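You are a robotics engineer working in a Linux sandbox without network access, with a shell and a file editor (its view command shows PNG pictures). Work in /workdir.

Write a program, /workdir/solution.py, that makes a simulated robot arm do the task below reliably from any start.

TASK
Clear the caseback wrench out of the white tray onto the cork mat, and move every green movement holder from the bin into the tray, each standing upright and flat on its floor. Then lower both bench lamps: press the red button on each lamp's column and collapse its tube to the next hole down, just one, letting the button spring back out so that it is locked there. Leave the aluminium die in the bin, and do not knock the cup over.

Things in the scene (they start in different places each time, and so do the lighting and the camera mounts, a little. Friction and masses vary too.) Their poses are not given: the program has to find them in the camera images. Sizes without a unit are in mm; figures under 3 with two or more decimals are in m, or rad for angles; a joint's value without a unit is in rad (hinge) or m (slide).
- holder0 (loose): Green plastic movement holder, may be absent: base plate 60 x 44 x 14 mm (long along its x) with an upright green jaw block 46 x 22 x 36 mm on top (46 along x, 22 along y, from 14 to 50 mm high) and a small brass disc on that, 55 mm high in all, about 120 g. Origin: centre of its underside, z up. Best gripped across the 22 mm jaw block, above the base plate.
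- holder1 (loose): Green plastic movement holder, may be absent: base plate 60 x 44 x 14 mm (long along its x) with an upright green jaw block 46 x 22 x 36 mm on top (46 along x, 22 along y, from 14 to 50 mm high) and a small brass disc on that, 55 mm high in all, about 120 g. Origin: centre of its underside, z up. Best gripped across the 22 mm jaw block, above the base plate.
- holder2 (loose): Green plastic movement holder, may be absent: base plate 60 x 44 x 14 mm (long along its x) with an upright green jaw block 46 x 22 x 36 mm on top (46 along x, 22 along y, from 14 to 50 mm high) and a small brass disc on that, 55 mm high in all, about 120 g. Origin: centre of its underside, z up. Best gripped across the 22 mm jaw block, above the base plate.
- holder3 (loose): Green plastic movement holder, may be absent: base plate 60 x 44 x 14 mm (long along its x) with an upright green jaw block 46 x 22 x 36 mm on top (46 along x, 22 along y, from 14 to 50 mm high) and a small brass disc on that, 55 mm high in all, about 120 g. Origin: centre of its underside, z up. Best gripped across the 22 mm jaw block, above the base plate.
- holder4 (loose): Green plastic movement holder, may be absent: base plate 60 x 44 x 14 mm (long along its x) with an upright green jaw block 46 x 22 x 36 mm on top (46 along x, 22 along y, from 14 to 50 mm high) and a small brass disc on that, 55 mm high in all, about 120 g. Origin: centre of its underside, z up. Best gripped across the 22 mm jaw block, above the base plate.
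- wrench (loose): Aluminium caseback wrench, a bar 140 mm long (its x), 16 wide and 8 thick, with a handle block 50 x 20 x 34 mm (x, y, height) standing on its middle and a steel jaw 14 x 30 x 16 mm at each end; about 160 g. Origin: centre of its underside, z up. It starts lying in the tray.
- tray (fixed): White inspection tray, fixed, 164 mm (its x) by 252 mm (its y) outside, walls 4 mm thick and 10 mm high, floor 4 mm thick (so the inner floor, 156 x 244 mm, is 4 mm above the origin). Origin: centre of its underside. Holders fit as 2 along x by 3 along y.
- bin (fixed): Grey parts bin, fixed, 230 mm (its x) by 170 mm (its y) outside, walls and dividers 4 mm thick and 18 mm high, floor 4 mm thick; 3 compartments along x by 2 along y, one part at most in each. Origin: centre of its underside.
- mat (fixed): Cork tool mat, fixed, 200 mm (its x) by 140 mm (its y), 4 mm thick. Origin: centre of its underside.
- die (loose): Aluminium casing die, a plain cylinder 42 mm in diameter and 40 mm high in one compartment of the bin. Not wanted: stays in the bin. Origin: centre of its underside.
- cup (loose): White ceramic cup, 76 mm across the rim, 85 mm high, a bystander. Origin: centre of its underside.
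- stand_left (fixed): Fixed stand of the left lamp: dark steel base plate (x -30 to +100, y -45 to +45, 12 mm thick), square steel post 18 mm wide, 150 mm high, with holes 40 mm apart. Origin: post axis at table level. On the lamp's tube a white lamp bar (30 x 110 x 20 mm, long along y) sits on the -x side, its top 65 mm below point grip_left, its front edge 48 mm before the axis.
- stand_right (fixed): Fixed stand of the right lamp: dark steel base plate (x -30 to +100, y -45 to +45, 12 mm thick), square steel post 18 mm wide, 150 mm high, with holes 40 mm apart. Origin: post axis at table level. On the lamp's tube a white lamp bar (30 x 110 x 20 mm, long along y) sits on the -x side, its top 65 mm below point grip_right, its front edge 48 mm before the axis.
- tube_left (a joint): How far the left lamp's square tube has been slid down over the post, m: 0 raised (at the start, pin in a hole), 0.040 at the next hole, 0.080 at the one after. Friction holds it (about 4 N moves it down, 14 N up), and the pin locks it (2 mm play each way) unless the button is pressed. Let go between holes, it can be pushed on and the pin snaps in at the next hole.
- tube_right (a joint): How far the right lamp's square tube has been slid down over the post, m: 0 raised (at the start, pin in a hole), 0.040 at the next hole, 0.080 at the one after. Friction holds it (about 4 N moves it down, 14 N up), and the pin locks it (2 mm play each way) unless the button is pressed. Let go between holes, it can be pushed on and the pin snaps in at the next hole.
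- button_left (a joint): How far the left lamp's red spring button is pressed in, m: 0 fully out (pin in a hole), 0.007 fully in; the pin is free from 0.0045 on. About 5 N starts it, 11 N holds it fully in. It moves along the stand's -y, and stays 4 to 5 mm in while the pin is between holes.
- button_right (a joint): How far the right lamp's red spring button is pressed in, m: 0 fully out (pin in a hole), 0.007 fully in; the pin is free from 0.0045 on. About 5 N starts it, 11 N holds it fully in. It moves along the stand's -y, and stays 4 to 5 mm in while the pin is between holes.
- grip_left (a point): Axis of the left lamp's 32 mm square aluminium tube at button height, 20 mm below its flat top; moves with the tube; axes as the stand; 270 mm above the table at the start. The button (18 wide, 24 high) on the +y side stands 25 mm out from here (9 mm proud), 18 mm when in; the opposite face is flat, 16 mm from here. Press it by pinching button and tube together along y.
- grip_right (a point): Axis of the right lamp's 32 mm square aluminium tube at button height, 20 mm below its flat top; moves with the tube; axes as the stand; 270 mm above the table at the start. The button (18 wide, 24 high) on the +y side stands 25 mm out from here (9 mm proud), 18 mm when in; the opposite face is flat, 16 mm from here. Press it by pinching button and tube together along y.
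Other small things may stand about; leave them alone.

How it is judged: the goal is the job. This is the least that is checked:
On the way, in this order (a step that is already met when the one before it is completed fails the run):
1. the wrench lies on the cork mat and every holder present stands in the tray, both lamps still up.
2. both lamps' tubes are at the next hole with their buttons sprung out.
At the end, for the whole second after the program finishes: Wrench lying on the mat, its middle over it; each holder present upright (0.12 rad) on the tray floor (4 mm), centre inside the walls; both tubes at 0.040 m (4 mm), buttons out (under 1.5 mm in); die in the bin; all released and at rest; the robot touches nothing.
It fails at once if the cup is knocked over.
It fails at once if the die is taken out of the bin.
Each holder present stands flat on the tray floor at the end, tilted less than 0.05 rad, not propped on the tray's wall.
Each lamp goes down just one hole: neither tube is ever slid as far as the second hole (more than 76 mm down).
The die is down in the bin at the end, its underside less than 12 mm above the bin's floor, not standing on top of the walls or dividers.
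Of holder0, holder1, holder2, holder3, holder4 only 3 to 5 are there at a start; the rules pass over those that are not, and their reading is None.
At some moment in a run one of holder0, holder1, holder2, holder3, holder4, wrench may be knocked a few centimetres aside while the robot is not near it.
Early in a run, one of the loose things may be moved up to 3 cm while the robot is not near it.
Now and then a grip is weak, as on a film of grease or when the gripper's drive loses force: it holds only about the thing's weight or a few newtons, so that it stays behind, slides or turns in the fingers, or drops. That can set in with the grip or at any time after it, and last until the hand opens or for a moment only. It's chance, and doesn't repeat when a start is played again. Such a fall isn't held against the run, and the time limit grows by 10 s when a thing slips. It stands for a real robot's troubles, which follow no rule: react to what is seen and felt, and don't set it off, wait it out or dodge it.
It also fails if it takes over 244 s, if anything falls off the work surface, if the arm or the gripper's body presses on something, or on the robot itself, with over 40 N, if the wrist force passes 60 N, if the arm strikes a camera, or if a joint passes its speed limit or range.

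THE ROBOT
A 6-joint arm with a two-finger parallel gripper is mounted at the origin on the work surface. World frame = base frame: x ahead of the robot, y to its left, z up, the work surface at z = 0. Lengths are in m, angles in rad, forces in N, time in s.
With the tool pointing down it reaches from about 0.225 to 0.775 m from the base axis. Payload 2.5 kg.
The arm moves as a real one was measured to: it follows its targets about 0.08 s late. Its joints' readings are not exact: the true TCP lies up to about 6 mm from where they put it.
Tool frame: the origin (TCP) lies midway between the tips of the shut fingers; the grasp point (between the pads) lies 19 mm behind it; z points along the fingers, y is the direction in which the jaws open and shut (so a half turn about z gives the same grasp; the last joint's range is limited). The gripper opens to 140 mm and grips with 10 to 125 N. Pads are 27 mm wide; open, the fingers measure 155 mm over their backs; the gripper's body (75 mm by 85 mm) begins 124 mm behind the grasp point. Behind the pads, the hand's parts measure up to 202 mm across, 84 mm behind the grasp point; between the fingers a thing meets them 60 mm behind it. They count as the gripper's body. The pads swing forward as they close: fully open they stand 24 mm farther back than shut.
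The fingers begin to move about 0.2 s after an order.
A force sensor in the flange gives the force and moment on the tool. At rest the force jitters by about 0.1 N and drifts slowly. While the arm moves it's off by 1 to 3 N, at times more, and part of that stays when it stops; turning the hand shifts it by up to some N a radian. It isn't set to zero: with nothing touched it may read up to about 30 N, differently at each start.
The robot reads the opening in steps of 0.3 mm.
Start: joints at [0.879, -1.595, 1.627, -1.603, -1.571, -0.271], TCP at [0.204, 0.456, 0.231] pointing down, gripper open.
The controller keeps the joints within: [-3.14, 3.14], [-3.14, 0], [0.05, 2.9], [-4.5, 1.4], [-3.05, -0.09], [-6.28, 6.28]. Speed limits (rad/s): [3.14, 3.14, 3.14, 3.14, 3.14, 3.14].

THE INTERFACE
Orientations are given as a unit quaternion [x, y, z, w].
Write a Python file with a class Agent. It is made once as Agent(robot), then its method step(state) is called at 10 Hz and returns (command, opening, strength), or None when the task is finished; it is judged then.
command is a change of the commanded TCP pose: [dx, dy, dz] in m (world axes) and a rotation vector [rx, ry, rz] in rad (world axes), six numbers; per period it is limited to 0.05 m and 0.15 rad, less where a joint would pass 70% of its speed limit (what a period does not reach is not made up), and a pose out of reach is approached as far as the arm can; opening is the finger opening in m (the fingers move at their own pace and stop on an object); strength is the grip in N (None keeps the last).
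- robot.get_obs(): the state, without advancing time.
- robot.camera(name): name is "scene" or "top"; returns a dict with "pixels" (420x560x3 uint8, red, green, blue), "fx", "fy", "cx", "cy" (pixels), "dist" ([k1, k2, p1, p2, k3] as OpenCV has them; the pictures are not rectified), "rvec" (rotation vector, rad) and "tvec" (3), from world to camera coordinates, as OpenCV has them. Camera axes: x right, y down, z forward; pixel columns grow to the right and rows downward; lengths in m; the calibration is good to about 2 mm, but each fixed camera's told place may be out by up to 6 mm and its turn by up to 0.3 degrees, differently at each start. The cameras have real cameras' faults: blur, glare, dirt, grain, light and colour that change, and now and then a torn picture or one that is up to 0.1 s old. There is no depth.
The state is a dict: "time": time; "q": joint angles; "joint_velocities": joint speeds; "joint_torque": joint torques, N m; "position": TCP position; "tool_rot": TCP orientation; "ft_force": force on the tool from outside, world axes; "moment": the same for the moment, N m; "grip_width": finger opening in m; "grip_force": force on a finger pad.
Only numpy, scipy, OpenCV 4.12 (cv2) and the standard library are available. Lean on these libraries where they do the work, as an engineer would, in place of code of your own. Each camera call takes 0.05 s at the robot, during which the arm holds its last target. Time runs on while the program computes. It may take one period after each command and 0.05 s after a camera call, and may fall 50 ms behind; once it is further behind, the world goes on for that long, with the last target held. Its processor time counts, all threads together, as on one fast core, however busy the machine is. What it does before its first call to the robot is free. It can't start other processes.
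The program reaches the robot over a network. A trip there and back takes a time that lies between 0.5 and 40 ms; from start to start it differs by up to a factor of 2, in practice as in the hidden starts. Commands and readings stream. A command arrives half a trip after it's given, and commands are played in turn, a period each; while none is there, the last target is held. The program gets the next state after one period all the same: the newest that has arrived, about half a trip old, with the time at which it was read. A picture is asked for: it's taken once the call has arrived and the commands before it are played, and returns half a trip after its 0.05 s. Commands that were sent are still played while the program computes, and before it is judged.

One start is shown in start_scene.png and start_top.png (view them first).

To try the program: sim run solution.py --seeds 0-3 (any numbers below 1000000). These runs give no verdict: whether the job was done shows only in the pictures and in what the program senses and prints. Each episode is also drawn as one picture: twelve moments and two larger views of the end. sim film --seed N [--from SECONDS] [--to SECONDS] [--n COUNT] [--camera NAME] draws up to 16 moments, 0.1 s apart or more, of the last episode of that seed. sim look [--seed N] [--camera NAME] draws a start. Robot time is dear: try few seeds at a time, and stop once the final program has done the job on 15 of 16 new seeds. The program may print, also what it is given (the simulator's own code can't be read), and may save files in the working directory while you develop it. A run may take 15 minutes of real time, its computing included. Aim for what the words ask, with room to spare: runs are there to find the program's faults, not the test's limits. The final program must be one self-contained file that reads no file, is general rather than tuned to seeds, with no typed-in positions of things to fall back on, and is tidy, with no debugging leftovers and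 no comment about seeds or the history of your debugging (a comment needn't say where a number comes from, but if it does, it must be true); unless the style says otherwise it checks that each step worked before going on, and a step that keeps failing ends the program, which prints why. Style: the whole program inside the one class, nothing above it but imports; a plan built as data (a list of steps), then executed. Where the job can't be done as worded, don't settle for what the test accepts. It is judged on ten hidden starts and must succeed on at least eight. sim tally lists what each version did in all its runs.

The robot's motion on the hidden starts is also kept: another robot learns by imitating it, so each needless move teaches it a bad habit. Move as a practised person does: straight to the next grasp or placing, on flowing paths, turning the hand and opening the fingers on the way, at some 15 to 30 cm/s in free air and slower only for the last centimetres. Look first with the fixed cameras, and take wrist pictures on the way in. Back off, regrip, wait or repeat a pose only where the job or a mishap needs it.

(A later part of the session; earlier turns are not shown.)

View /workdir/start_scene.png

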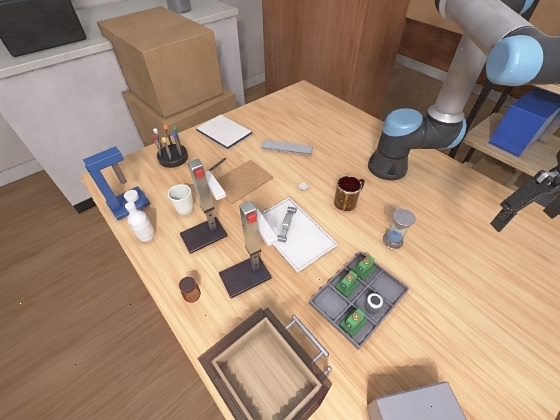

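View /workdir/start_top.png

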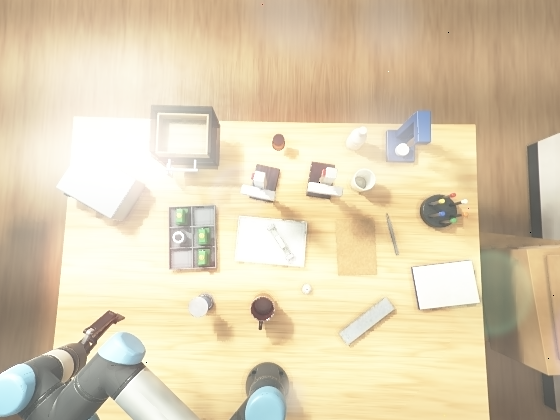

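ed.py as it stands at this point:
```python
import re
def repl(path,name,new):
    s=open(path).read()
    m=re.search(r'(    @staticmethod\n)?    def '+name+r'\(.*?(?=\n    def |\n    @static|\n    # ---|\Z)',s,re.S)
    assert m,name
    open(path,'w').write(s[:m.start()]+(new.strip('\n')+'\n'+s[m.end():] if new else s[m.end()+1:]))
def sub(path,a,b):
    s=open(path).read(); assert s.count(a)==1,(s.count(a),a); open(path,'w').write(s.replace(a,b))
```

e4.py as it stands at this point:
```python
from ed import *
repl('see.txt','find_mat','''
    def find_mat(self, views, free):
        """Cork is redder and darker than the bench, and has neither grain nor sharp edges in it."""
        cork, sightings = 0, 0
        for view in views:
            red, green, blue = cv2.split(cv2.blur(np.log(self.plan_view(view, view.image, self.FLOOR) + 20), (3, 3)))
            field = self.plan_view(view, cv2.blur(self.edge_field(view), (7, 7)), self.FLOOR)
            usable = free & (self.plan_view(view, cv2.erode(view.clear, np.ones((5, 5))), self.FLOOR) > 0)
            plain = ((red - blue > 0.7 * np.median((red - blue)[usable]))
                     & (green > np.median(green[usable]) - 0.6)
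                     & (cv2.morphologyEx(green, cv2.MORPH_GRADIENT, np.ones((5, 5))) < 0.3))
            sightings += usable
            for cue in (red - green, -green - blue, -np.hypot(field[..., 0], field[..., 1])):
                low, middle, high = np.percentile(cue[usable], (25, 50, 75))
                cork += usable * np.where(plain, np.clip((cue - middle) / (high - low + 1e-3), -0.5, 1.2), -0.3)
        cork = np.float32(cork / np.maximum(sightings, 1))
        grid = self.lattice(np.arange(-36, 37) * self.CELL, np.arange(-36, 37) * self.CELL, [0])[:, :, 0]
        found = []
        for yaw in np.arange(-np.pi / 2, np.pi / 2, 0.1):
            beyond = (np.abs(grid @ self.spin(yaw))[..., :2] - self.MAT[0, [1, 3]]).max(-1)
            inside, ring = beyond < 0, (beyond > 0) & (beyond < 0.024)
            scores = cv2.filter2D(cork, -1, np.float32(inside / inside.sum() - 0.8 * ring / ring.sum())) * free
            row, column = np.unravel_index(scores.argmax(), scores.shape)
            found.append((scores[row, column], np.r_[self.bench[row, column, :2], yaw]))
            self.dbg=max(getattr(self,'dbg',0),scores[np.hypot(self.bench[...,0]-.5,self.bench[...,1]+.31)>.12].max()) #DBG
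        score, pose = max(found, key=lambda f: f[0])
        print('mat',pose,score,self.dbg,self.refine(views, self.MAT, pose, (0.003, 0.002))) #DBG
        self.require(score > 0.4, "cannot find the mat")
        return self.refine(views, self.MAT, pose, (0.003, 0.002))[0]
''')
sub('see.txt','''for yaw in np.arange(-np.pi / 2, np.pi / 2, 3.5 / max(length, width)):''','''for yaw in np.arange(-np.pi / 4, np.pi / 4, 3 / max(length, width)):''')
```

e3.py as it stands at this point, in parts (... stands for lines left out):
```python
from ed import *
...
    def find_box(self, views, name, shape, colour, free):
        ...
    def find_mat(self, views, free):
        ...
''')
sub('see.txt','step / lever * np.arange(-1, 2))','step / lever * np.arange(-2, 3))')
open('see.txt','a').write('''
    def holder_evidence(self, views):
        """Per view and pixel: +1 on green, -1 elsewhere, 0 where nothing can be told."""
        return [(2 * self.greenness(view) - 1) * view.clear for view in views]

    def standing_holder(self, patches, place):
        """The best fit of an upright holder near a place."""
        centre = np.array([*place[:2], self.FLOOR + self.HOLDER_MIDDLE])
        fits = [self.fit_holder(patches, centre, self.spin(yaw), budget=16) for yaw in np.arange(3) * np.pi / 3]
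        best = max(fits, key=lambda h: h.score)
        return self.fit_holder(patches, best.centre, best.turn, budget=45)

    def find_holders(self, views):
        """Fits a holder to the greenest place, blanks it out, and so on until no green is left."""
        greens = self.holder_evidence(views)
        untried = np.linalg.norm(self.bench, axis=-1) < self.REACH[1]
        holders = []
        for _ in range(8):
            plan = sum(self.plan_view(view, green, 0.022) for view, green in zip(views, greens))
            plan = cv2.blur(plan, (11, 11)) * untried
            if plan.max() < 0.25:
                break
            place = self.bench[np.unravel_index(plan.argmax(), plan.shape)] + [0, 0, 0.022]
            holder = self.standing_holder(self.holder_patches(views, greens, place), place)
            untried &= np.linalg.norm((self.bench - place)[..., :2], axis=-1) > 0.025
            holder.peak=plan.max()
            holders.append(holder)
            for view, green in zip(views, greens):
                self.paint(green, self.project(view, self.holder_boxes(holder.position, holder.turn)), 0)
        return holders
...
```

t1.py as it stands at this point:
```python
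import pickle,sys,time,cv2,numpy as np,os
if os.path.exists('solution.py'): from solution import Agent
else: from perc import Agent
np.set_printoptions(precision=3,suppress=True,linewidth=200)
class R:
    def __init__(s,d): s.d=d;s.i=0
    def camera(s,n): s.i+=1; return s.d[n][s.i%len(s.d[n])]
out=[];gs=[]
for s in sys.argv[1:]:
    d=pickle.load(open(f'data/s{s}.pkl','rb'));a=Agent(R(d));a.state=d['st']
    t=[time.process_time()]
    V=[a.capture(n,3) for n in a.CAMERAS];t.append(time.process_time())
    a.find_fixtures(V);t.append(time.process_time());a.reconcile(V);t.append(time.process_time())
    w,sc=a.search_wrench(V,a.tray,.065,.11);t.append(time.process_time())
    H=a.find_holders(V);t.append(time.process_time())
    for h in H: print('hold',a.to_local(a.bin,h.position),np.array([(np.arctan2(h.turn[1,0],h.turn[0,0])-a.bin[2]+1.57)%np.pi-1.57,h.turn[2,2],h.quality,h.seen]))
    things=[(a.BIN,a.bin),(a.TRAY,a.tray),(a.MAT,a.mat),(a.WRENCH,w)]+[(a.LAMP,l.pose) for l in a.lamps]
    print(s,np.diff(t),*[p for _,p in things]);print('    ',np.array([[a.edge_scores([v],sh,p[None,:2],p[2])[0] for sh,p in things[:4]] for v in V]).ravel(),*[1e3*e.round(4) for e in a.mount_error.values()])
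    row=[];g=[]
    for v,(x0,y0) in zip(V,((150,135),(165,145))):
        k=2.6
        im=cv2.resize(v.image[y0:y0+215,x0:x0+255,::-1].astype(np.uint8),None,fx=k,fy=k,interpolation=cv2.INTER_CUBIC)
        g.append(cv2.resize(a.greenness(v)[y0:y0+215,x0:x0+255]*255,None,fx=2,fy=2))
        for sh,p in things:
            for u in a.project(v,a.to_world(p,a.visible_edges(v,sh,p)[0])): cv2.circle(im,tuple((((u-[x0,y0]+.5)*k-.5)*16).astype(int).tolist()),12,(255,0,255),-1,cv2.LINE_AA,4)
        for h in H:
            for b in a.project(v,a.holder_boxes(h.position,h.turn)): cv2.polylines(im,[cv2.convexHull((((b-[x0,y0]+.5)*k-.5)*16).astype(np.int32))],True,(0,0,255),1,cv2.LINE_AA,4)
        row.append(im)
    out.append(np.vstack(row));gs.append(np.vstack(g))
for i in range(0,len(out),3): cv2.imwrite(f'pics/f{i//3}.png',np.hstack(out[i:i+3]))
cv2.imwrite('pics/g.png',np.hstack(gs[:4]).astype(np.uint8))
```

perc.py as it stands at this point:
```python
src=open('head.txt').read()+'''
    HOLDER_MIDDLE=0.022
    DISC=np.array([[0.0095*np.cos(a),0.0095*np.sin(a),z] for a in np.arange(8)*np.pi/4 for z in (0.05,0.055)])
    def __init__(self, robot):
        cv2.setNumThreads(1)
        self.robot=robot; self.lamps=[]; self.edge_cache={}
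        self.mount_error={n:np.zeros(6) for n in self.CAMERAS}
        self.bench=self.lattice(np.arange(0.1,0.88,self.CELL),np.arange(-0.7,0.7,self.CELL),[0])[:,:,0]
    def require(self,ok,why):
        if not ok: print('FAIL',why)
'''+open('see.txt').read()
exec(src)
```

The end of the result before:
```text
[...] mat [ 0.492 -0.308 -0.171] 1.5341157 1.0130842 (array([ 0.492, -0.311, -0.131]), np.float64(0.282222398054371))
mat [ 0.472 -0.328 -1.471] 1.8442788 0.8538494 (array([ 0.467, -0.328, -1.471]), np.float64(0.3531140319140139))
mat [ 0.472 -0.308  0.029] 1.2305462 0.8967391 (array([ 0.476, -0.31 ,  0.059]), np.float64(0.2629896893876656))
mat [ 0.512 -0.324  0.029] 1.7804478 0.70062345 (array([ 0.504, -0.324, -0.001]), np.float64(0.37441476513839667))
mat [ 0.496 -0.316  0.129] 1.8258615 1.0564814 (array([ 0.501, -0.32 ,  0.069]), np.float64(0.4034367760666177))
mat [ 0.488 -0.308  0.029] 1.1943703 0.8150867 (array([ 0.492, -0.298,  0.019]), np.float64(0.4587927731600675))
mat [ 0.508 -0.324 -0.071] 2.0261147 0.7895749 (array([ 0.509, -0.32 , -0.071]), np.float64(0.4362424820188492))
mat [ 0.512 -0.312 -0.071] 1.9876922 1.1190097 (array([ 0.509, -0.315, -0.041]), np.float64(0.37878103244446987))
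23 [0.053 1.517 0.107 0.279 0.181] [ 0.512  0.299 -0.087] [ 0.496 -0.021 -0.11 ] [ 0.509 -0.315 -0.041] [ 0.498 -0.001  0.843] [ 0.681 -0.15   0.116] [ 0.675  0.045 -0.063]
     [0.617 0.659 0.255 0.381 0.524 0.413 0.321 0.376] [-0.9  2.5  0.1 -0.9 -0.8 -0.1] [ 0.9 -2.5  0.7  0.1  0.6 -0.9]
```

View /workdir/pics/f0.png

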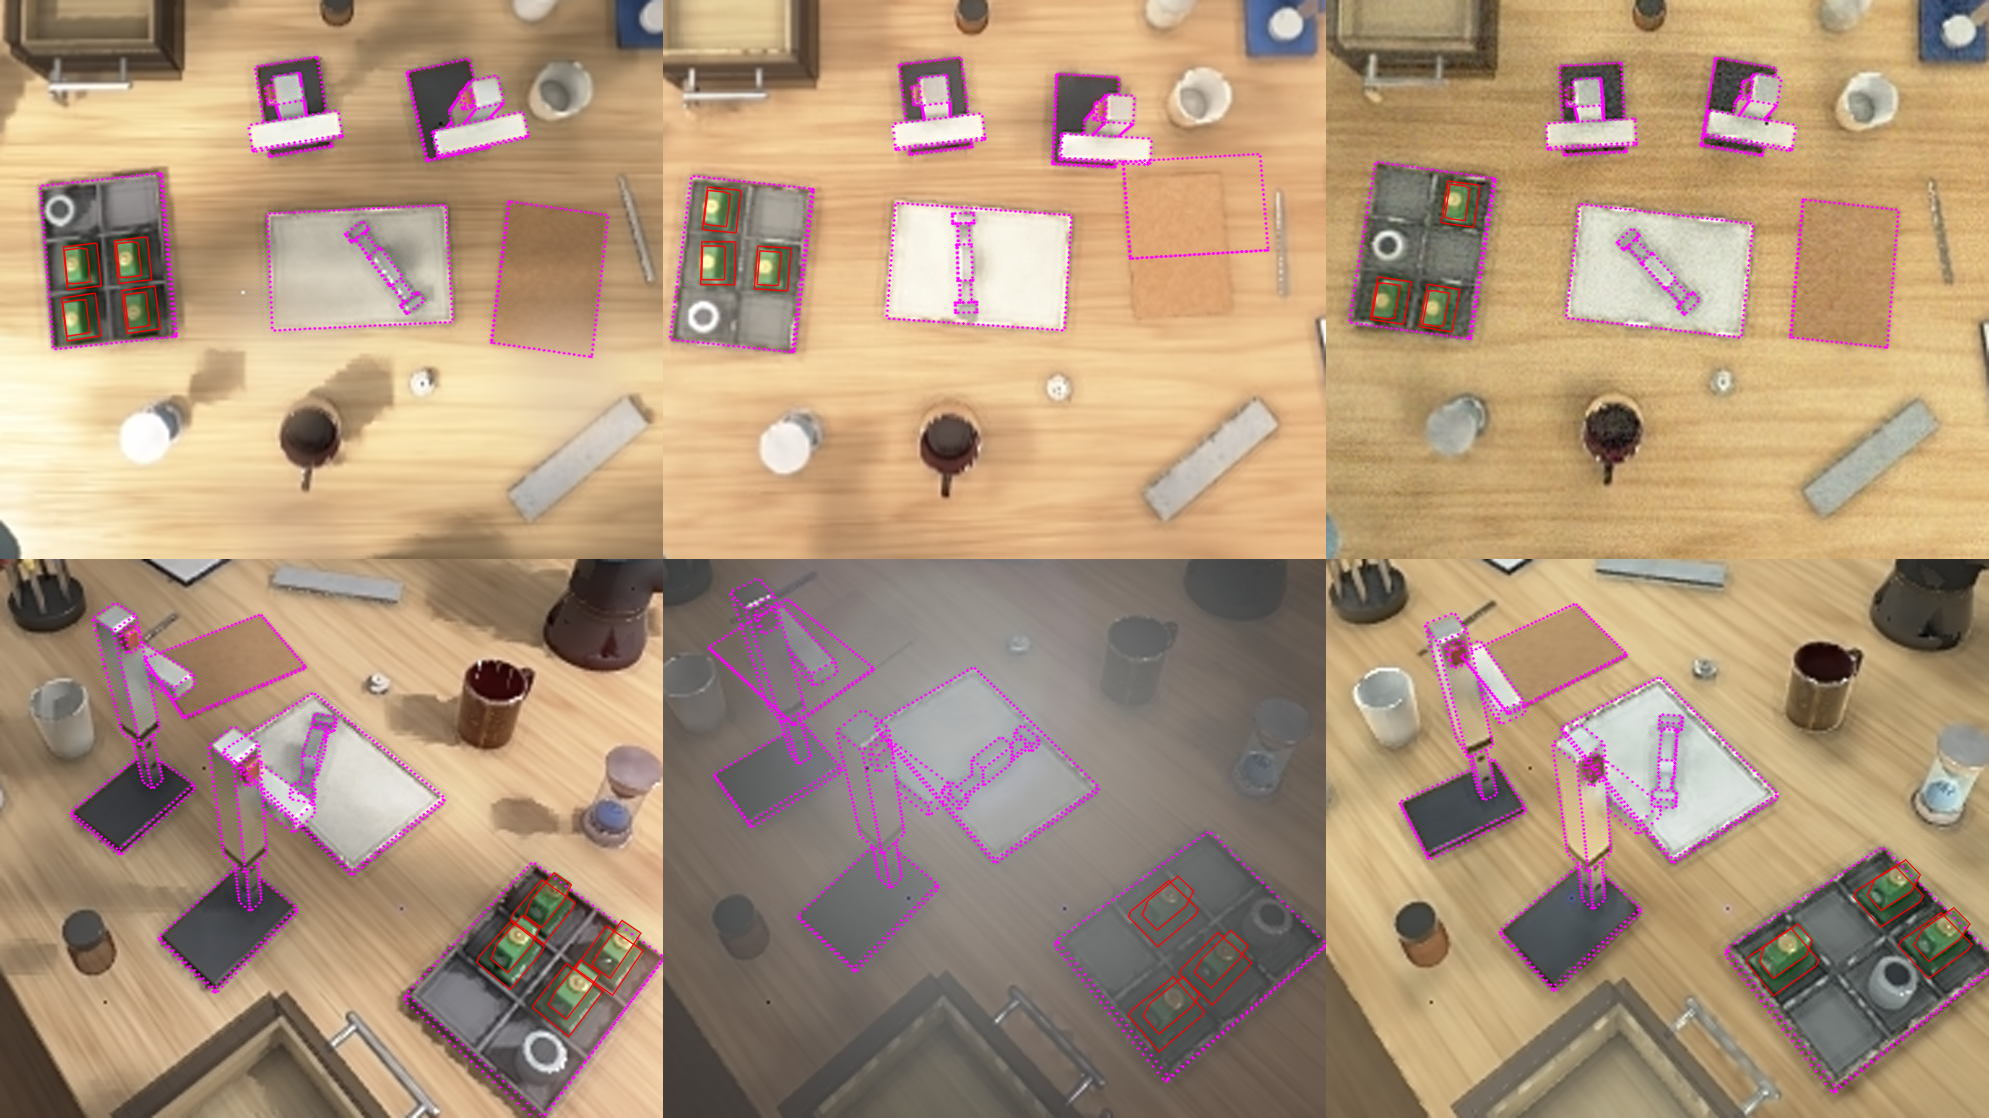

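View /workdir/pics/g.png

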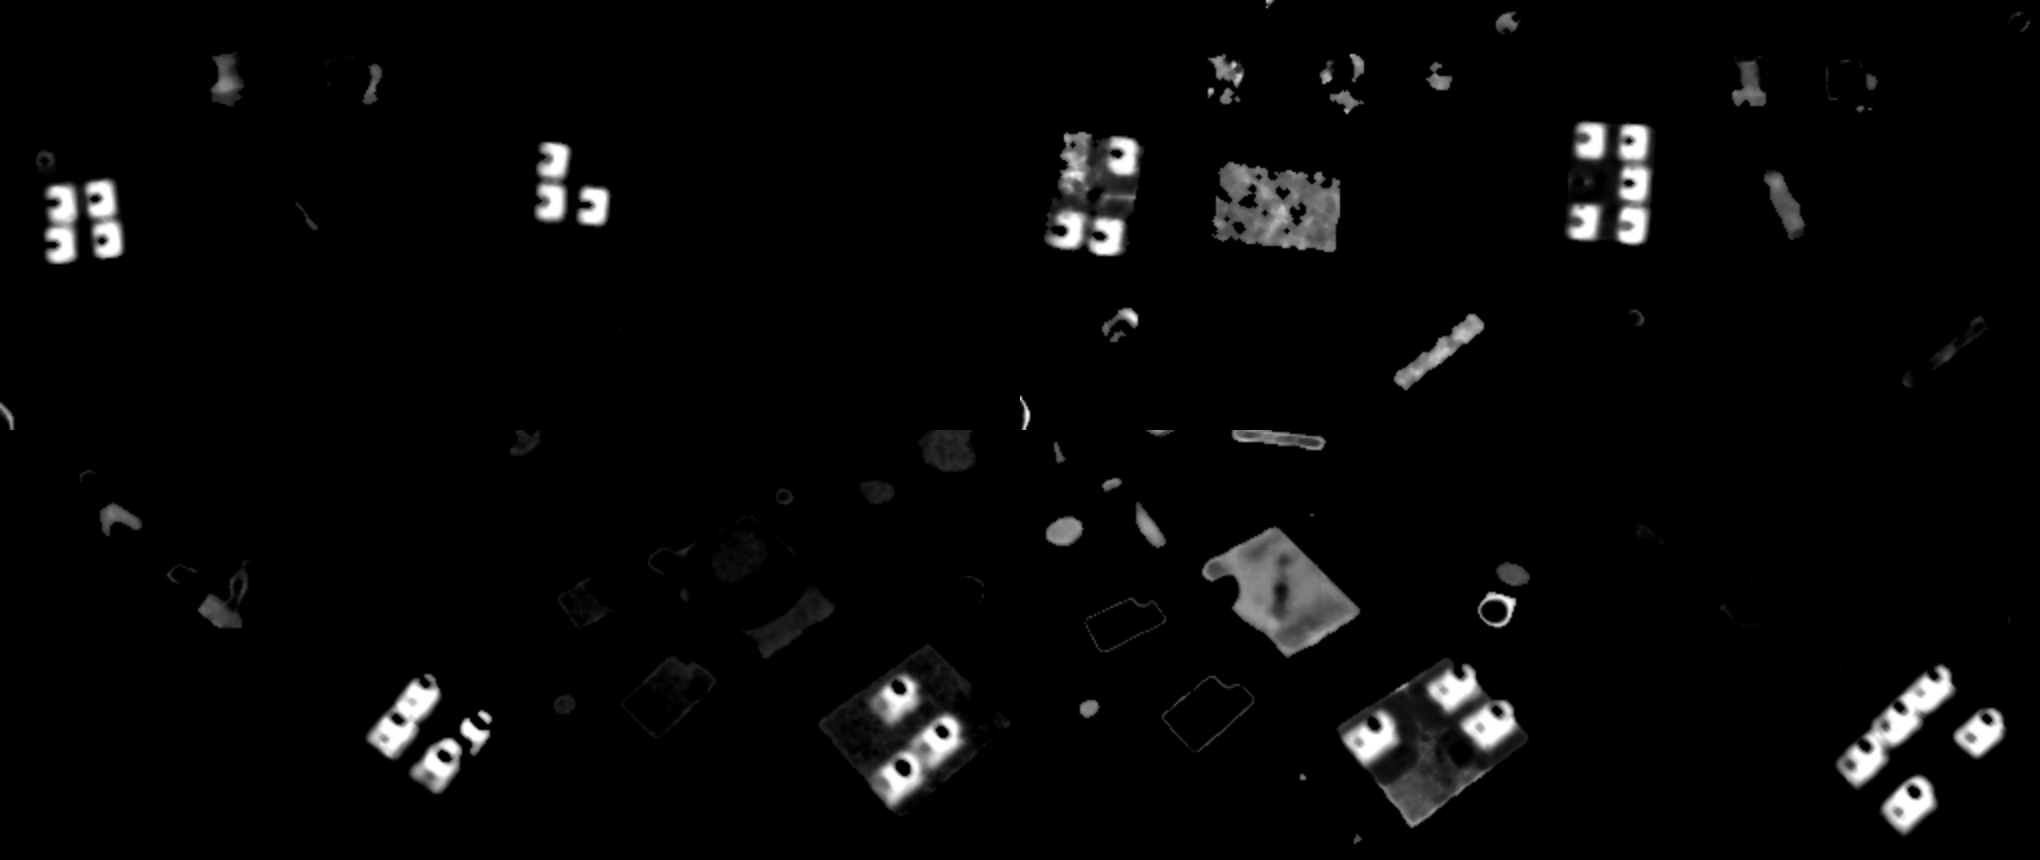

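```bash
cd /workdir; cat > e5.py <<'E'
from ed import *
sub('see.txt','np.arange(-np.pi / 2, np.pi / 2, 0.1)','np.arange(-self.SKEW, self.SKEW, 0.1)')
sub('see.txt','np.arange(-np.pi / 4, np.pi / 4, 3 /','np.arange(-self.SKEW, self.SKEW, 3 /')
sub('see.txt','''        score, pose = max(found, key=lambda f: f[0])
''','''        found = sorted(found, key=lambda f: -f[0])[:4]
''')
sub('see.txt','''        self.require(score > 0.4, "cannot find the mat")
        return self.refine(views, self.MAT, pose, (0.003, 0.002))[0]
''','''        self.require(found[0][0] > 0.4, "cannot find the mat")
        fits = [(score, *self.refine(views, self.MAT, pose, (0.003, 0.002))) for score, pose in found]
        return max(fits, key=lambda f: f[0] + f[2])[1]
''')
repl('see.txt','greenness','''
    def find_die(self, views):
        """The die's top is a bright ring about a dark centre."""
        grey = sum(np.log(self.plan_view(view, view.image[..., 2], self.FLOOR + 0.04) + 20) for view in views)
        radius = np.linalg.norm(self.lattice(np.arange(-7, 8), np.arange(-7, 8)), axis=-1) * self.CELL
        ring = (radius > 0.013) & (radius < 0.02)
        scores = cv2.filter2D(grey, -1, ring - ring.mean()) * ~self.outside(self.bin, self.BIN[0], -0.02)
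        return self.bench[np.unravel_index(scores.argmax(), scores.shape)]

    def greenness(self, view):
        """Per pixel, from 0 to 1, how much of it a holder covers. The tray serves as white."""
        spots = self.lattice(np.linspace(-0.07, 0.07, 12), np.linspace(-0.11, 0.11, 16), [self.FLOOR])[:, :, 0]
        tray = cv2.remap(view.image, self.project(view, self.to_world(self.tray, spots)), None, cv2.INTER_LINEAR)
        tray = tray.reshape(-1, 3)
        white = np.median(tray[tray.min(1) >= 0.85 * np.percentile(tray.min(1), 85)], axis=0) + 1
        balanced = cv2.transform(view.image, np.diag(white[1] / white))
        red, green, blue = cv2.split(cv2.GaussianBlur(balanced, (0, 0), 0.7))
        excess = np.maximum(green - np.maximum(0.8 * red + 0.2 * blue, blue), 0) / (green + 40)
        excess = cv2.morphologyEx(excess, cv2.MORPH_TOPHAT, np.ones((35, 35), np.uint8))
        level = cv2.dilate(cv2.blur(excess, (5, 5)), np.ones((21, 21), np.uint8))
        return np.clip(excess / np.maximum(0.8 * level, 0.06), 0, 1)
''')
repl('see.txt','standing_holder','''
    def holder_near(self, views, greens, place, undisturbed):
        """Fits a holder near a place: where it was known, else standing, else leaning or lying."""
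        patches = self.holder_patches(views, greens, place)
        for known in self.holders:
            if known.turn[2, 2] > 0.999 and np.linalg.norm((known.centre - place)[:2]) < 0.02:
                same = self.fit_holder(patches, known.centre, known.turn, budget=40)
                if np.linalg.norm(same.centre - known.centre) < 0.012 and same.quality > min(known.quality - 0.1, 0.45):
                    return same

        def best_of(height, turns):
            fits = [self.fit_holder(patches, np.r_[place[:2], height], turn, budget=16) for turn in turns]
            best = max(fits, key=lambda h: h.score)
            return self.fit_holder(patches, best.centre, best.turn, budget=45)

        standing = best_of(self.FLOOR + self.HOLDER_MIDDLE, [self.spin(yaw) for yaw in np.arange(3) * np.pi / 3])
        if undisturbed or standing.seen < 0.8:
            return standing
        starts = [standing] + [best_of(0.02, [self.spin(yaw + flip) @ Rotation.from_rotvec(fall).as_matrix()
                                              for yaw in np.arange(4) * np.pi / 4])
                               for fall in self.FALLS for flip in (0, np.pi)]
        starts.sort(key=lambda h: -h.score)
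        if standing.seen > 1.4:
            starts = [self.fit_holder(patches, h.centre, h.turn, free=True, budget=130) for h in starts[:3]]
        loose = max(starts, key=lambda h: h.score)
        self.log('near',place,standing.score,standing.quality,standing.seen,[(round(h.score),h.turn[2,2].round(2)) for h in starts]) #DBG
        return loose if loose.turn[2, 2] < 0.98 and loose.score > 1.1 * standing.score + 50 else standing
''')
repl('see.txt','find_holders','''
    def find_holders(self, views, undisturbed=False):
        """Fits a holder to the greenest place, blanks it out, and so on until no green is left."""
        greens = self.holder_evidence(views)
        untried = ~self.outside(self.bin, self.BIN[0], 0.02 if undisturbed else 0.12)
        if not undisturbed:
            untried |= ~self.outside(self.tray, self.TRAY[0], 0.12)
        places = self.bench[untried]
        pixels = [self.project(view, self.bench + [0, 0, self.HOLDER_MIDDLE]) for view in views]
        open_places = np.ones(len(places), bool)
        holders = []
        for _ in range(8):
            plan = sum(cv2.remap(green, grid, None, cv2.INTER_LINEAR) for green, grid in zip(greens, pixels))
            scores = cv2.blur(plan, (9, 9))[untried] * open_places
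            if scores.max() < 0.2:
                break
            place = places[scores.argmax()]
            open_places &= np.linalg.norm(places - place, axis=1) > 0.025
            holder = self.holder_near(views, greens, place + [0, 0, self.HOLDER_MIDDLE], undisturbed)
            apart = all(np.linalg.norm(holder.centre - other.centre) > 0.03 for other in holders)
            if apart and holder.quality > 0.05 and holder.seen > 0.6:
                holders.append(holder)
                for view, green in zip(views, greens):
                    self.paint(green, self.project(view, self.holder_boxes(holder.position, holder.turn)), 0)
        return holders
''')
E
python3 e5.py; sed -i "/self.dbg/d" see.txt
cat > mid.txt <<'E'
    SKEW = 0.6  # the most that a fixed thing's x axis is taken to be turned from the robot's
    DIE = np.array([[-21, 21, -21, 21, 4, 44]]) / 1e3
    DISC = np.array([[9.5 * np.cos(a), 9.5 * np.sin(a), z] for a in np.arange(8) * np.pi / 4 for z in (50, 55)]) / 1e3
    TRAY_WALLS = np.array([[x - 2, x + 2, -126, 126, 0, 12] for x in (-80, 80)]
                          + [[-82, 82, y - 2, y + 2, 0, 12] for y in (-124, 124)]) / 1e3
    BIN_WALLS = np.array([[x - 2, x + 2, -85, 85, 0, 20] for x in (-113, -38, 38, 113)]
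                         + [[-115, 115, y - 2, y + 2, 0, 20] for y in (-83, 0, 83)]) / 1e3
    HOLDER_MIDDLE = 0.022
    FALLS = ((1.87, 0, 0), (0, 1.76, 0))  # a holder at rest on its side and on its end
    BUTTON_HEIGHT = 0.27
    HOLE_PITCH = 0.04

    PERIOD = 0.1
    CRUISE, CREEP, ACCELERATION, TURN_RATE = 0.28, 0.05, 0.9, 1.3
    GRIP = 20.0
    DOWN = np.diag([1.0, -1.0, -1.0])
    UP = np.array([0.0, 0.0, 1.0])
    TRIES = 4

    def __init__(self, robot):
        cv2.setNumThreads(1)
        self.robot = robot
        self.bench = self.lattice(np.arange(0.1, 0.88, self.CELL), np.arange(-0.7, 0.7, self.CELL), [0])[:, :, 0]
        self.mount_error = {name: np.zeros(6) for name in self.CAMERAS}
        self.edge_cache = {}
        self.bin = self.tray = self.mat = self.die = self.wrench = None
        self.lamps, self.holders = [], []
        self.holder_count = 0
        self.state = self.position = self.turn = self.opening = None
        self.strength = self.GRIP
        self.commands = self.execute()

    def step(self, state):
        self.state = state
        try:
            return next(self.commands, None)
        except RuntimeError as reason:
            print(f"Stopped: {reason}")
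            return None

    @staticmethod
    def require(condition, reason):
        if not condition:
            raise RuntimeError(reason)

    def log(self,*a): print(f"{self.state['time']:.1f}",*[np.round(x,4) if isinstance(x,(float,np.ndarray)) else x for x in a]) #DBG

    # ------------------------------------------------------------------ the plan

    def make_plan(self):
        return ([(self.clear_wrench,)]
                + [(self.fill_tray, count + 1) for count in range(self.holder_count)]
                + [(self.inspect, *self.above_lamp(self.lamps[0]))]
                + [(self.lower_lamp, lamp) for lamp in self.lamps]
                + [(self.inspect, *self.lookout())])

    def execute(self):
        self.position = np.array(self.state["position"])
        self.turn = Rotation.from_quat(self.state["tool_rot"]).as_matrix()
        self.opening = self.state["grip_width"]
        self.first_look()
        for action, *arguments in self.make_plan():
            self.log('STEP',action.__name__) #DBG
            yield from action(*arguments)
        print(f"Done: wrench on the mat, {self.holder_count} holders in the tray, both lamps locked one hole down.")

    def clear_wrench(self):
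        """Moves the wrench onto the mat, unless it is there."""
        for attempt in itertools.count():
            if self.wrench_on_mat():
                return
            self.require(attempt < self.TRIES, "the wrench could not be brought onto the mat")
            grasp = SimpleNamespace(tip=np.r_[self.wrench[:2], 0.016], turn=self.hand_down(self.wrench[2]),
                                    opening=0.07, width=0.02)
            held = yield from self.pick(grasp, self.wrench_has_moved)
            if held and (yield from self.put(np.r_[self.mat[:2], grasp.tip[2]], self.hand_down(self.mat[2]), 0.075)):
                self.wrench = self.mat.copy()
                self.survey()
            else:
                yield from self.step_back()

    def fill_tray(self, count):
        """Moves holders until so many stand in the tray."""
        for attempt in itertools.count():
            seated = [h for h in self.holders if self.is_seated(h)]
            if len(seated) >= count:
                return
            self.require(attempt < self.TRIES + 2, "a holder could not be found or stood in the tray")
            waiting = [h for h in self.holders if not self.is_seated(h)]
            done = False
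            if waiting:
                holder = min(waiting, key=lambda h: np.abs(self.to_local(self.tray, h.centre)[:2]) @ [0.1, 1])
                if holder.turn[2, 2] < 0.6:
                    done = yield from self.stand_up(holder)
                else:
                    if self.free_slot(holder) is None and seated:
                        holder = max(seated, key=self.distance_to_slot)
                    done = yield from self.move_holder(holder)
            if done:
                self.survey()
            else:
                yield from self.step_back()

    def inspect(self, place, turn):
        """Looks over the bench from a pose, and puts right whatever has been knocked out of place."""
        for attempt in itertools.count():
            yield from self.go(place, turn, self.LAMP_OPENING)
            self.survey(wrench=True)
            if self.wrench_on_mat() and sum(map(self.is_seated, self.holders)) >= self.holder_count:
                return
            self.require(attempt < self.TRIES, "the wrench and the holders do not stay in place")
            yield from self.step_back()
            yield from self.clear_wrench()
            yield from self.fill_tray(self.holder_count)

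    def lower_lamp(self, lamp):
        """Pinches button and tube, slides the tube down one hole and checks that the pin has caught."""
        for attempt in itertools.count():
            self.require(attempt < self.TRIES, "a lamp could not be locked at the next hole")
            tip = self.to_world(lamp.pose, [0, 0.003, self.BUTTON_HEIGHT - 0.021 - lamp.drop])
            if (yield from self.go(tip, self.hand_down(lamp.pose[2]), self.LAMP_OPENING, gently=0.02)):
                continue
            rest = self.state["ft_force"].copy()
            across = self.spin(lamp.pose[2])[:, 1]
            self.opening, self.strength = 0.02, 15
            for i in range(20):
                f=(self.state["ft_force"]-rest)@across
                yield self.command(self.position+across*np.clip(f*0.00005,-.002,.002)*(abs(f)>2))
            self.strength=25
            yield from self.hold(2)
            yield from self.follow([self.position - (self.HOLE_PITCH - lamp.drop) * self.UP], gently=0.04)
            yield from self.hold(2)
            lamp.drop=.04
            self.opening=.044
            yield from self.hold(8)
            self.opening=.07
            yield from self.hold(6)
            return

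    # ------------------------------------------------------------------ handling

    def move_holder(self, holder):
        """Takes a holder by its jaw block and stands it in a free slot."""
        slot = self.free_slot(holder)
        self.require(slot is not None, "there is no room left in the tray")
        height = 0.022
        tip, turn = holder.position + height * holder.turn[:, 2], self.nearer(holder.turn @ self.DOWN)
        opening = max((0.058, 0.052, 0.046, 0.04),
                      key=lambda o: min((o - 0.022) / 2, self.hand_clearance(tip, turn, o, holder)))
        grasp = SimpleNamespace(tip=tip, turn=turn, opening=opening, width=0.022)
        if not (yield from self.pick(grasp, lambda view: self.holder_has_moved(view, holder), holder)):
            return False
        slot = next(s for s in (self.free_slot(holder), slot) if s is not None)
        if not (yield from self.put(slot + height * self.UP, self.hand_down(self.tray[2]), 0.038)):
            return False
        self.expect_holder(slot, self.tray[2])
        return True

    def stand_up(self, holder):
        self.require(False,'lying')
        yield

    def pick(self, grasp, has_moved, holder=None):
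        """Reaches for a thing, with a last glance at it on the way in, and closes on it."""
        if (yield from self.go(grasp.tip, grasp.turn, grasp.opening, gently=0.025, has_moved=has_moved)):
            return False
        self.opening, self.strength = 0.0, self.GRIP
        yield from self.hold(1)
        if holder is not None:
            self.survey(wrench=True)
            self.holders = [h for h in self.holders if np.linalg.norm(h.centre - holder.centre) > 0.03]
        for _ in range(15):
            before = self.state["grip_width"]
            yield from self.hold(1)
            width = self.state["grip_width"]
            if self.state["grip_force"] > 5 and abs(width - grasp.width) < 0.002:
                break
            if width < grasp.opening - 0.005 and abs(width - before) < 0.0005:
                break
        self.log('grip',width,self.state['grip_force']) #DBG
        return abs(width - grasp.width) < 0.005

    def put(self, tip, turn, radius):
        """Carries the held thing, of some radius, to where the fingertips are at a point, and lets it go."""
        width = self.state["grip_width"]
        trouble = yield from self.go(tip, turn, gently=0.02, load=radius)
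        if trouble == "dropped" or self.position[2] > tip[2] + 0.03:
            return False
        yield from self.hold(1)
        held = self.state["grip_width"] > width - 0.005
        self.opening = width + 0.026
        yield from self.hold(1)
        return held

    def step_back(self):
        """After a mishap: lets go, takes the arm out of the cameras' way and looks again."""
        self.log('STEP BACK') #DBG
        self.opening = max(self.opening, self.state["grip_width"] + 0.02 * (self.opening == 0))
        nearer_bin = np.linalg.norm(self.position[:2] - self.bin[:2]) < 0.14
        yield from self.go(*self.lookout(self.mat if nearer_bin else self.bin))
        self.survey(wrench=True, frames=3)

    # ------------------------------------------------------------------ what is where

    def first_look(self):
        views = [self.capture(name, 3) for name in self.CAMERAS]
        self.find_fixtures(views)
        self.reconcile(views)
        self.die = self.find_die(views)
        self.wrench, score = self.search_wrench(views, self.tray, 0.05, 0.11)
        self.require(score > 0.1, "cannot find the wrench")
        self.holders = self.find_holders(views, undisturbed=True)
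        self.holder_count = len(self.holders)
        self.require(self.holders, "cannot find any holder")

    def survey(self, wrench=False, frames=1):
        """Updates the holders, and on request the wrench. What is hidden is taken to be where it was."""
        views = [self.capture(name, frames) for name in self.CAMERAS]
        found = self.find_holders(views)
        for known in self.holders:
            if all(np.linalg.norm(known.centre - h.centre) > 0.035 for h in found) and len(found) < self.holder_count:
                if self.share_seen(views, self.holder_boxes(known.position, known.turn)) < 0.9:
                    found.append(known)
        self.holders = found
        if wrench:
            self.track_wrench(views)
        self.log('survey',*[f"\n      {(1e3*self.to_local(self.tray,h.position)).round()} yaw {(np.arctan2(h.turn[1,0],h.turn[0,0])-self.tray[2]+1.57)%np.pi-1.57:.2f} up {h.turn[2,2]:.2f} q {h.quality:.2f} seen {h.seen:.1f} {self.is_seated(h)}" for h in found]) #DBG

    def share_seen(self, views, boxes):
        """How much of some boxes is in sight, summed over the views."""
        masks = [self.paint(np.zeros_like(view.clear), self.project(view, boxes), 1) for view in views]
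        return sum(cv2.mean(view.clear, mask)[0] for view, mask in zip(views, masks))

    def track_wrench(self, views):
        seen = self.share_seen(views, self.to_world(self.wrench, self.WRENCH[:, self.CORNERS]))
        if seen < 0.8:
            return
        pose, score = self.refine(views, self.WRENCH, self.wrench, (0.004, 0.002))
        self.log('wrench',seen,pose,score) #DBG
        for half in (0.05, 0.3):
            if score < 0.2:
                pose, score = self.search_wrench(views, np.r_[self.wrench[:2], 0], min(half, 0.12), half)
                self.log('wrench search',pose,score) #DBG
        if score > 0.12:
            self.wrench = pose

    def wrench_has_moved(self, view):
        _, here = self.refine([view], self.WRENCH, self.wrench, (0.002,))
        self.log('glance',here) #DBG
        return False

    def holder_has_moved(self, view, holder):
        patches = self.holder_patches([view], self.holder_evidence([view]), holder.centre)
        now = self.fit_holder(patches, holder.centre, holder.turn, budget=40)
        self.log('glance',now.centre-holder.centre,now.quality,now.seen) #DBG
        return now.seen > 0.5 and np.linalg.norm(now.centre - holder.centre) > 0.008

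    def expect_holder(self, position, yaw):
        self.holders.append(SimpleNamespace(position=position, turn=self.spin(yaw), quality=0.5, seen=0,
                                            centre=position + self.HOLDER_MIDDLE * self.UP))

    def wrench_on_mat(self):
        return np.all(np.abs(self.to_local(self.mat, np.r_[self.wrench[:2], 0])[:2]) < self.MAT[0, [1, 3]] - 0.018)

    def is_seated(self, holder):
        """Whether a holder stands upright with its whole base inside the tray's walls."""
        base = self.to_local(self.tray, self.holder_boxes(holder.position, holder.turn)[0])
        return bool(holder.turn[2, 2] > 0.999 and np.all(np.abs(base[:, :2]) < [0.078, 0.122]))

    def slots(self):
        """Places on the tray's floor in three rows, the row farthest from the bin first."""
        towards_bin = np.sign(self.to_local(self.tray, np.r_[self.bin[:2], 0])[1])
        rows = [(0.036, -0.036) if row + self.holder_count > 5 else (0,) for row in range(3)]
        return np.array([[x, 0.072 * (row - 1) * towards_bin, self.FLOOR] for row in range(3) for x in rows[row]])

    def distance_to_slot(self, holder):
        return np.linalg.norm(self.slots() - self.to_local(self.tray, holder.position), axis=1).min()

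    def free_slot(self, holder):
        """The first slot with room for a holder and the fingers, else the free place nearest to a slot."""
        slots = self.slots()
        spare = self.lattice(np.linspace(-0.038, 0.038, 13), np.linspace(-0.085, 0.085, 25), [self.FLOOR]).reshape(-1, 3)
        spare = spare[np.linalg.norm(spare[:, None] - slots, axis=2).min(1).argsort()]
        places = np.vstack([slots, spare])
        outline = self.edge_points(self.HOLDER)[0]
        for other in self.holders:
            if other is not holder:
                points = self.to_local(self.tray, outline @ other.turn.T + other.position)
                places = places[(np.abs(places[:, None, :2] - points[:, :2]) > [0.036, 0.037]).any(2).all(1)]
        return self.to_world(self.tray, places[0]) if len(places) else None

    def obstacles(self, skip=None):
        """The known things as (position, rotation, boxes)."""
        flat = [(self.bin, self.BIN_WALLS), (self.tray, self.TRAY_WALLS), (self.die, self.DIE)]
        if skip is not self.wrench:
            flat.append((self.wrench, self.WRENCH))
        return ([(np.r_[pose[:2], 0], self.spin(pose[2]), boxes) for pose, boxes in flat]
                + [(np.r_[lamp.pose[:2], -lamp.drop], self.spin(lamp.pose[2]), self.LAMP) for lamp in self.lamps]
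                + [(h.position, h.turn, self.HOLDER) for h in self.holders if h is not skip])

    def gaps(self, points, skip=None):
        """Each point's distance from the nearest known thing."""
        distances = []
        for position, turn, boxes in self.obstacles(skip):
            local = ((points - position) @ turn)[..., None, :]
            distances.append(np.linalg.norm(local - local.clip(boxes[:, 0::2], boxes[:, 1::2]), axis=-1).min(-1))
        return np.min(distances, axis=0)

    def hand_clearance(self, tip, turn, opening, skip):
        """The room between the hand, taken as a set of balls, and the known things."""
        half = opening / 2
        balls = [(x, side * (half + 0.005), -z, 0.005) for side in (1, -1) for x in (-0.009, 0.009)
                 for z in (0.007, 0.025, 0.045)]
        balls += [(0, side * (half + out), -z, 0.018) for side in (1, -1) for out, z in ((0.012, 0.075), (0.035, 0.11))]
        balls = np.array(balls + [(0, 0, -z, 0.055) for z in (0.18, 0.24, 0.3, 0.36)])
        return (self.gaps(balls[:, :3] @ turn.T + np.asarray(tip)[..., None, :], skip) - balls[:, 3]).min(-1)

    def skyline(self, start, end, radius, skip=None):
        """The height of the tallest known thing within a radius of a straight line over the bench."""
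        line = np.linspace(start[:2], end[:2], 30)
        height = self.FLOOR
        for position, turn, boxes in self.obstacles(skip):
            points = self.edge_points(boxes)[0] @ turn.T + position
            near = distance.cdist(points[:, :2], line).min(1) < radius
            height = points[near, 2].max(initial=height)
        return height

    def above_lamp(self, lamp):
        return self.to_world(lamp.pose, [0, 0.003, 0.315]), self.spin(lamp.pose[2]) @ self.DOWN

    def lookout(self, fixture=None):
        fixture = self.bin if fixture is None else fixture
        return np.r_[fixture[:2], 0.28], self.DOWN

    # ------------------------------------------------------------------ moving

    def nearer(self, turn):
        """Of a tool rotation and its half-turned twin, the one the hand reaches with less turning."""
        twin = turn @ self.spin(np.pi)
        return max((turn, twin), key=lambda t: np.trace(t.T @ self.turn) + 0.7 * t[0, 0])

    def hand_down(self, yaw):
        return self.nearer(self.spin(yaw) @ self.DOWN)

    def command(self, position, turn=None):
        turn = self.turn if turn is None else turn
        change = np.r_[position - self.position, Rotation.from_matrix(turn @ self.turn.T).as_rotvec()]
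        self.position, self.turn = position, turn
        return change, self.opening, self.strength

    def hold(self, periods):
        for _ in range(periods):
            yield self.command(self.position)

    def go(self, tip, turn, opening=None, gently=0.0, load=0.0, has_moved=None):
        """Moves up, over the known things and down to a pose. Returns what stopped it early, if anything.

        The load is the radius of a held thing. The fingers take their new opening once they are clear.
        """
        if not load:
            turn = self.nearer(turn)
            for _ in range(8):
                if self.state["grip_force"] < 0.5 and self.state["grip_width"] > self.opening - 0.02:
                    break
                yield from self.hold(1)
        start = self.position
        if load:
            skip = self.wrench if load > 0.05 else None
            level = self.skyline(start, tip, load + 0.006, skip) + tip[2] + 0.02
        else:
            level = self.skyline(start, tip, 0.06) + 0.03
        over = [point - axis * max(level - point[2], 0) / -axis[2] for point, axis in ((start, self.turn[:, 2]), (tip, turn[:, 2]))]
        return (yield from self.follow([*over, tip], turn, opening, gently, bool(load), has_moved))

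    def rounded(self, corners):
        """Closely spaced points along a polyline whose corners are rounded off."""
        points = [corners[0]]
        for before, corner, after in zip(corners, corners[1:], corners[2:]):
            ends = []
            for leg in (before - corner, after - corner):
                length = np.linalg.norm(leg)
                ends.append(corner + leg * min(0.5, (0.06 - 0.035 * abs(leg[2]) / length) / length))
            share = np.linspace(0, 1, 12)[:, None]
            points += list((1 - share) ** 2 * ends[0] + 2 * share * (1 - share) * corner + share ** 2 * ends[1])
        points = np.array(points + [corners[-1]])
        run = np.r_[0, np.cumsum(np.linalg.norm(np.diff(points, axis=0), axis=1) + 1e-9)]
        along = np.linspace(0, run[-1], max(8, int(run[-1] / 0.003)))
        return interpolate.interp1d(run, points, axis=0)(along), along

    def trajectory(self, corners, turn, gently):
        """One (position, rotation, distance gone, distance left) per period along a rounded polyline."""
        kept = [corners[-1]]
        for corner in corners[-2::-1]:
            if min(np.linalg.norm(corner - kept[0]), np.linalg.norm(corner - self.position)) > 0.004:
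                kept.insert(0, corner)
        points, along = self.rounded([self.position] + kept)
        length, spacing = along[-1], along[1]
        bend = np.linalg.norm(np.gradient(np.gradient(points, spacing, axis=0), spacing, axis=0), axis=1)
        speed = np.minimum(self.CRUISE, np.sqrt(1.5 * self.ACCELERATION / (bend + 1e-6)))
        speed[along > length - gently] = self.CREEP
        speed[[0, -1]] = 0
        speed = np.sqrt((speed ** 2 + 2 * self.ACCELERATION * np.abs(along[:, None] - along)).min(1))
        durations = 2 * spacing / (speed[1:] + speed[:-1])
        rotation = Rotation.from_matrix(turn @ self.turn.T).as_rotvec()
        straight = min(0.04, length / 4)
        share = np.clip((along - straight) / (length - 2.5 * straight), 0, 1)
        share = 0.5 * share + 0.5 * share ** 2 * (3 - 2 * share)
        durations = np.maximum(durations, np.diff(share) * np.linalg.norm(rotation) / self.TURN_RATE)
        times = np.r_[0, np.cumsum(durations)]
        ticks = np.linspace(0, times[-1], int(np.ceil(times[-1] / self.PERIOD)) + 1)[1:]
        rows = interpolate.interp1d(times, np.c_[points, share, along], axis=0)(ticks)
        return [(row[:3], cv2.Rodrigues(row[3] * rotation)[0] @ self.turn, row[4], length - row[4]) for row in rows]

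    def follow(self, corners, turn=None, opening=None, gently=0.0, holding=False, has_moved=None):
        """Runs through a path. Stops early, saying why, on a touch, a lost load or a target that has moved."""
        width = self.state["grip_width"]
        forces = [self.state["ft_force"]]
        for position, rotation, gone, left in self.trajectory(corners, self.turn if turn is None else turn, gently):
            if opening is not None and (gone > 0.03 or left < 0.06):
                self.opening = opening
            if has_moved and left < 0.075:
                if has_moved(self.capture("scene")):
                    self.log('moved') #DBG
                    return "moved"
                has_moved = None
            yield self.command(position, rotation)
            if holding and self.state["grip_width"] < width - 0.008:
                self.log('dropped') #DBG
                return "dropped"
            push = self.state["ft_force"] - np.median(forces[-8:], axis=0)
            forces.append(self.state["ft_force"])
            if push[2] > 12 or np.linalg.norm(push) > 25:
                self.log('touched',push,left) #DBG
                yield self.command(self.state["position"] + 0.001 * push / np.linalg.norm(push))
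                return "touched"
        return None
E
sed -i 's/from scipy import ndimage, optimize/from scipy import interpolate, optimize\nfrom scipy.spatial import distance/' head.txt
sed -i 's/^    HOLE_PITCH = 0.04/&\n    LAMP_OPENING = 0.075/' mid.txt
cat head.txt mid.txt see.txt > src.py
cat > tail.txt <<'E'

import pickle, time
_A=Agent
class _R:
    def __init__(s,r,a): s.r=r; s.a=a; s.pics=[]
    def camera(s,n):
        f=s.r.camera(n); s.pics.append((n,f,s.a.state)); return f
class Agent(_A):
    def __init__(s,robot):
        _A.__init__(s,_R(robot,s)); s.trace=[]
    def step(s,st):
        t=time.process_time()
        try: r=_A.step(s,st)
        except Exception:
            import traceback; print(traceback.format_exc()); r=None
        s.trace.append((st,s.position,s.opening,time.process_time()-t))
        if r is None:
            pickle.dump(dict(trace=s.trace,pics=s.robot.pics,vars={k:v for k,v in vars(s).items() if k in('bin','tray','mat','die','lamps','mount_error','wrench','holders')}),open('/workdir/data/last.pkl','wb'))
        return r
E
cat > go.sh <<'E'
#!/bin/bash
# usage: [X=extra.py] go.sh seeds...
cat src.py tail.txt $X > dev.py
for s in "$@"; do rm -f data/last.pkl; sim run dev.py --seeds $s > data/log$s.txt; mv data/last.pkl data/r$s.pkl; grep -v '^          \[\|survey\|STEP [a-z]' data/log$s.txt | grep -v "${H:-zzzz}"; done
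E
chmod +x go.sh
cat > tr.py <<'E'
import pickle,sys,numpy as np
np.set_printoptions(precision=1,suppress=True,linewidth=200,floatmode='fixed')
T=pickle.load(open(f'data/r{sys.argv[1]}.pkl','rb'))['trace'];f0=T[0][0]['ft_force']
for st,p,o,c in T:
    if float(sys.argv[2])<=st['time']<=float(sys.argv[3]): print(f"{st['time']:.2f}",st['position']*1e3,'cmd',p[1:]*1e3,'F',st['ft_force']-f0,f"w {st['grip_width']*1e3:.1f}/{o*1e3:.0f} g {st['grip_force']:.1f}",f"cpu {c:.2f}" if c>.03 else '')
E
time ./go.sh 1; cat data/log1.txt | tail -40
```

```text
seed 1: ran (63.09 s, 1.88 s of it while the program computed)
  peaks (forces smoothed over 0.04 s; joint_speed as a share of its limit): {'wrist_N': 37.05, 'joint_speed': 0.29}
  printed:
    3.3 glance 0.3804
    4.7 grip 0.0192 20.1435
    6.7 touched [-6.758   6.8843 40.184 ] 0.0024
    9.5 glance [-0.0008 -0.0015  0.    ] 0.5812 1.0
    10.6 wrench 1.782 [ 0.488  -0.308  -0.0771] 0.2771
    10.9 grip 0.0211 23.1424
    15.1 glance [-0.0019 -0.0005  0.    ] 0.6513 1.0
    16.1 wrench 1.807 [ 0.488 -0.308 -0.02 ] 0.3084
    16.4 grip 0.0211 25.4497
    20.5 glance [-0.0001 -0.0007  0.    ] 0.6596 1.0
    21.6 wrench 1.8094 [ 0.488 -0.308 -0.02 ] 0.307
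    21.8 grip 0.0211 25.2702
    25.7 glance [ 0.0012 -0.0011  0.    ] 0.6344 0.9897
    26.8 wrench 1.8094 [ 0.488 -0.308 -0.02 ] 0.3087
    27.1 grip 0.0211 23.3149
    32.2 wrench 1.0018 [ 0.488  -0.306  -0.0486] 0.2122
    46.7 near [0.444 0.096 0.022] 2044.1862 0.471 2.0 [(2060, np.float64(1.0)), (1893, np.float64(-0.05)), (1901, np.float64(-0.08))]
    46.7 wrench 1.9194 [ 0.488 -0.308 -0.02 ] 0.3309
    46.7 STEP BACK
    49.5 wrench 1.5354 [ 0.488 -0.308 -0.02 ] 0.3028
    52.4 wrench 1.9171 [ 0.488 -0.308 -0.02 ] 0.3314
    52.4 STEP BACK
    55.0 wrench 1.5354 [ 0.488 -0.308 -0.02 ] 0.3026
    57.1 glance [ 0.0014 -0.0014  0.    ] 0.365 1.0
    58.2 wrench 1.9171 [ 0.488 -0.308 -0.02 ] 0.3318
    58.5 grip 0.0225 19.2179
    61.6 wrench 1.9171 [ 0.488 -0.308 -0.02 ] 0.3306
    Done: wrench on the mat, 4 holders in the tray, both lamps locked one hole down.
seed 1 drawn, picture: /workdir/pics/film_25_1.png
1 run
    49.5 survey 
          [  1. -63.   4.] yaw 0.02 up 1.00 q 0.56 seen 2.0 True 
          [0. 7. 4.] yaw 0.02 up 1.00 q 0.55 seen 2.0 True 
          [-45.  97.   4.] yaw 0.07 up 1.00 q 0.48 seen 2.0 True 
          [36. 77.  4.] yaw 0.02 up 1.00 q 0.55 seen 2.0 True
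    52.4 wrench 1.9171 [ 0.488 -0.308 -0.02 ] 0.3314
    52.4 survey 
          [  1. -63.   4.] yaw 0.02 up 1.00 q 0.55 seen 2.0 True 
          [-45.  98.   4.] yaw 0.09 up 1.00 q 0.47 seen 2.0 False 
          [38. 78.  4.] yaw 0.02 up 1.00 q 0.55 seen 2.0 True 
          [0. 7. 4.] yaw 0.02 up 1.00 q 0.52 seen 2.0 True
    52.4 STEP BACK
    55.0 wrench 1.5354 [ 0.488 -0.308 -0.02 ] 0.3026
    55.0 survey 
          [  1. -63.   4.] yaw 0.01 up 1.00 q 0.57 seen 2.0 True 
          [0. 7. 4.] yaw 0.02 up 1.00 q 0.56 seen 2.0 True 
          [-45.  98.   4.] yaw 0.09 up 1.00 q 0.49 seen 2.0 False 
          [38. 77.  4.] yaw 0.02 up 1.00 q 0.56 seen 2.0 True
    57.1 glance [ 0.0014 -0.0014  0.    ] 0.365 1.0
    58.2 wrench 1.9171 [ 0.488 -0.308 -0.02 ] 0.3318
    58.2 survey 
          [  1. -63.   4.] yaw 0.01 up 1.00 q 0.58 seen 2.0 True 
          [38. 77.  4.] yaw 0.02 up 1.00 q 0.58 seen 2.0 True 
          [1. 7. 4.] yaw 0.01 up 1.00 q 0.52 seen 1.9 True 
          [-47.  99.   4.] yaw -0.08 up 1.00 q 0.51 seen 0.7 False
    58.5 grip 0.0225 19.2179
    59.8 survey 
          [  1. -63.   4.] yaw 0.01 up 1.00 q 0.58 seen 2.0 True 
          [35. 77.  4.] yaw 0.05 up 1.00 q 0.62 seen 1.6 True 
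          [1. 7. 4.] yaw 0.01 up 1.00 q 0.51 seen 1.8 True 
          [-36.  72.   4.] yaw 0.00 up 1.00 q 0.50 seen 0.0 True
    61.6 wrench 1.9171 [ 0.488 -0.308 -0.02 ] 0.3306
    61.6 survey 
          [-36.  78.   4.] yaw 0.06 up 1.00 q 0.58 seen 2.0 True 
          [  1. -63.   4.] yaw 0.01 up 1.00 q 0.57 seen 2.0 True 
          [36. 77.  4.] yaw 0.02 up 1.00 q 0.57 seen 1.9 True 
          [1. 7. 4.] yaw 0.01 up 1.00 q 0.54 seen 2.0 True
    Done: wrench on the mat, 4 holders in the tray, both lamps locked one hole down.
seed 1 drawn, picture: /workdir/pics/film_25_1.png
1 run

real	2m5.398s
user	0m0.060s
sys	0m0.014s
```

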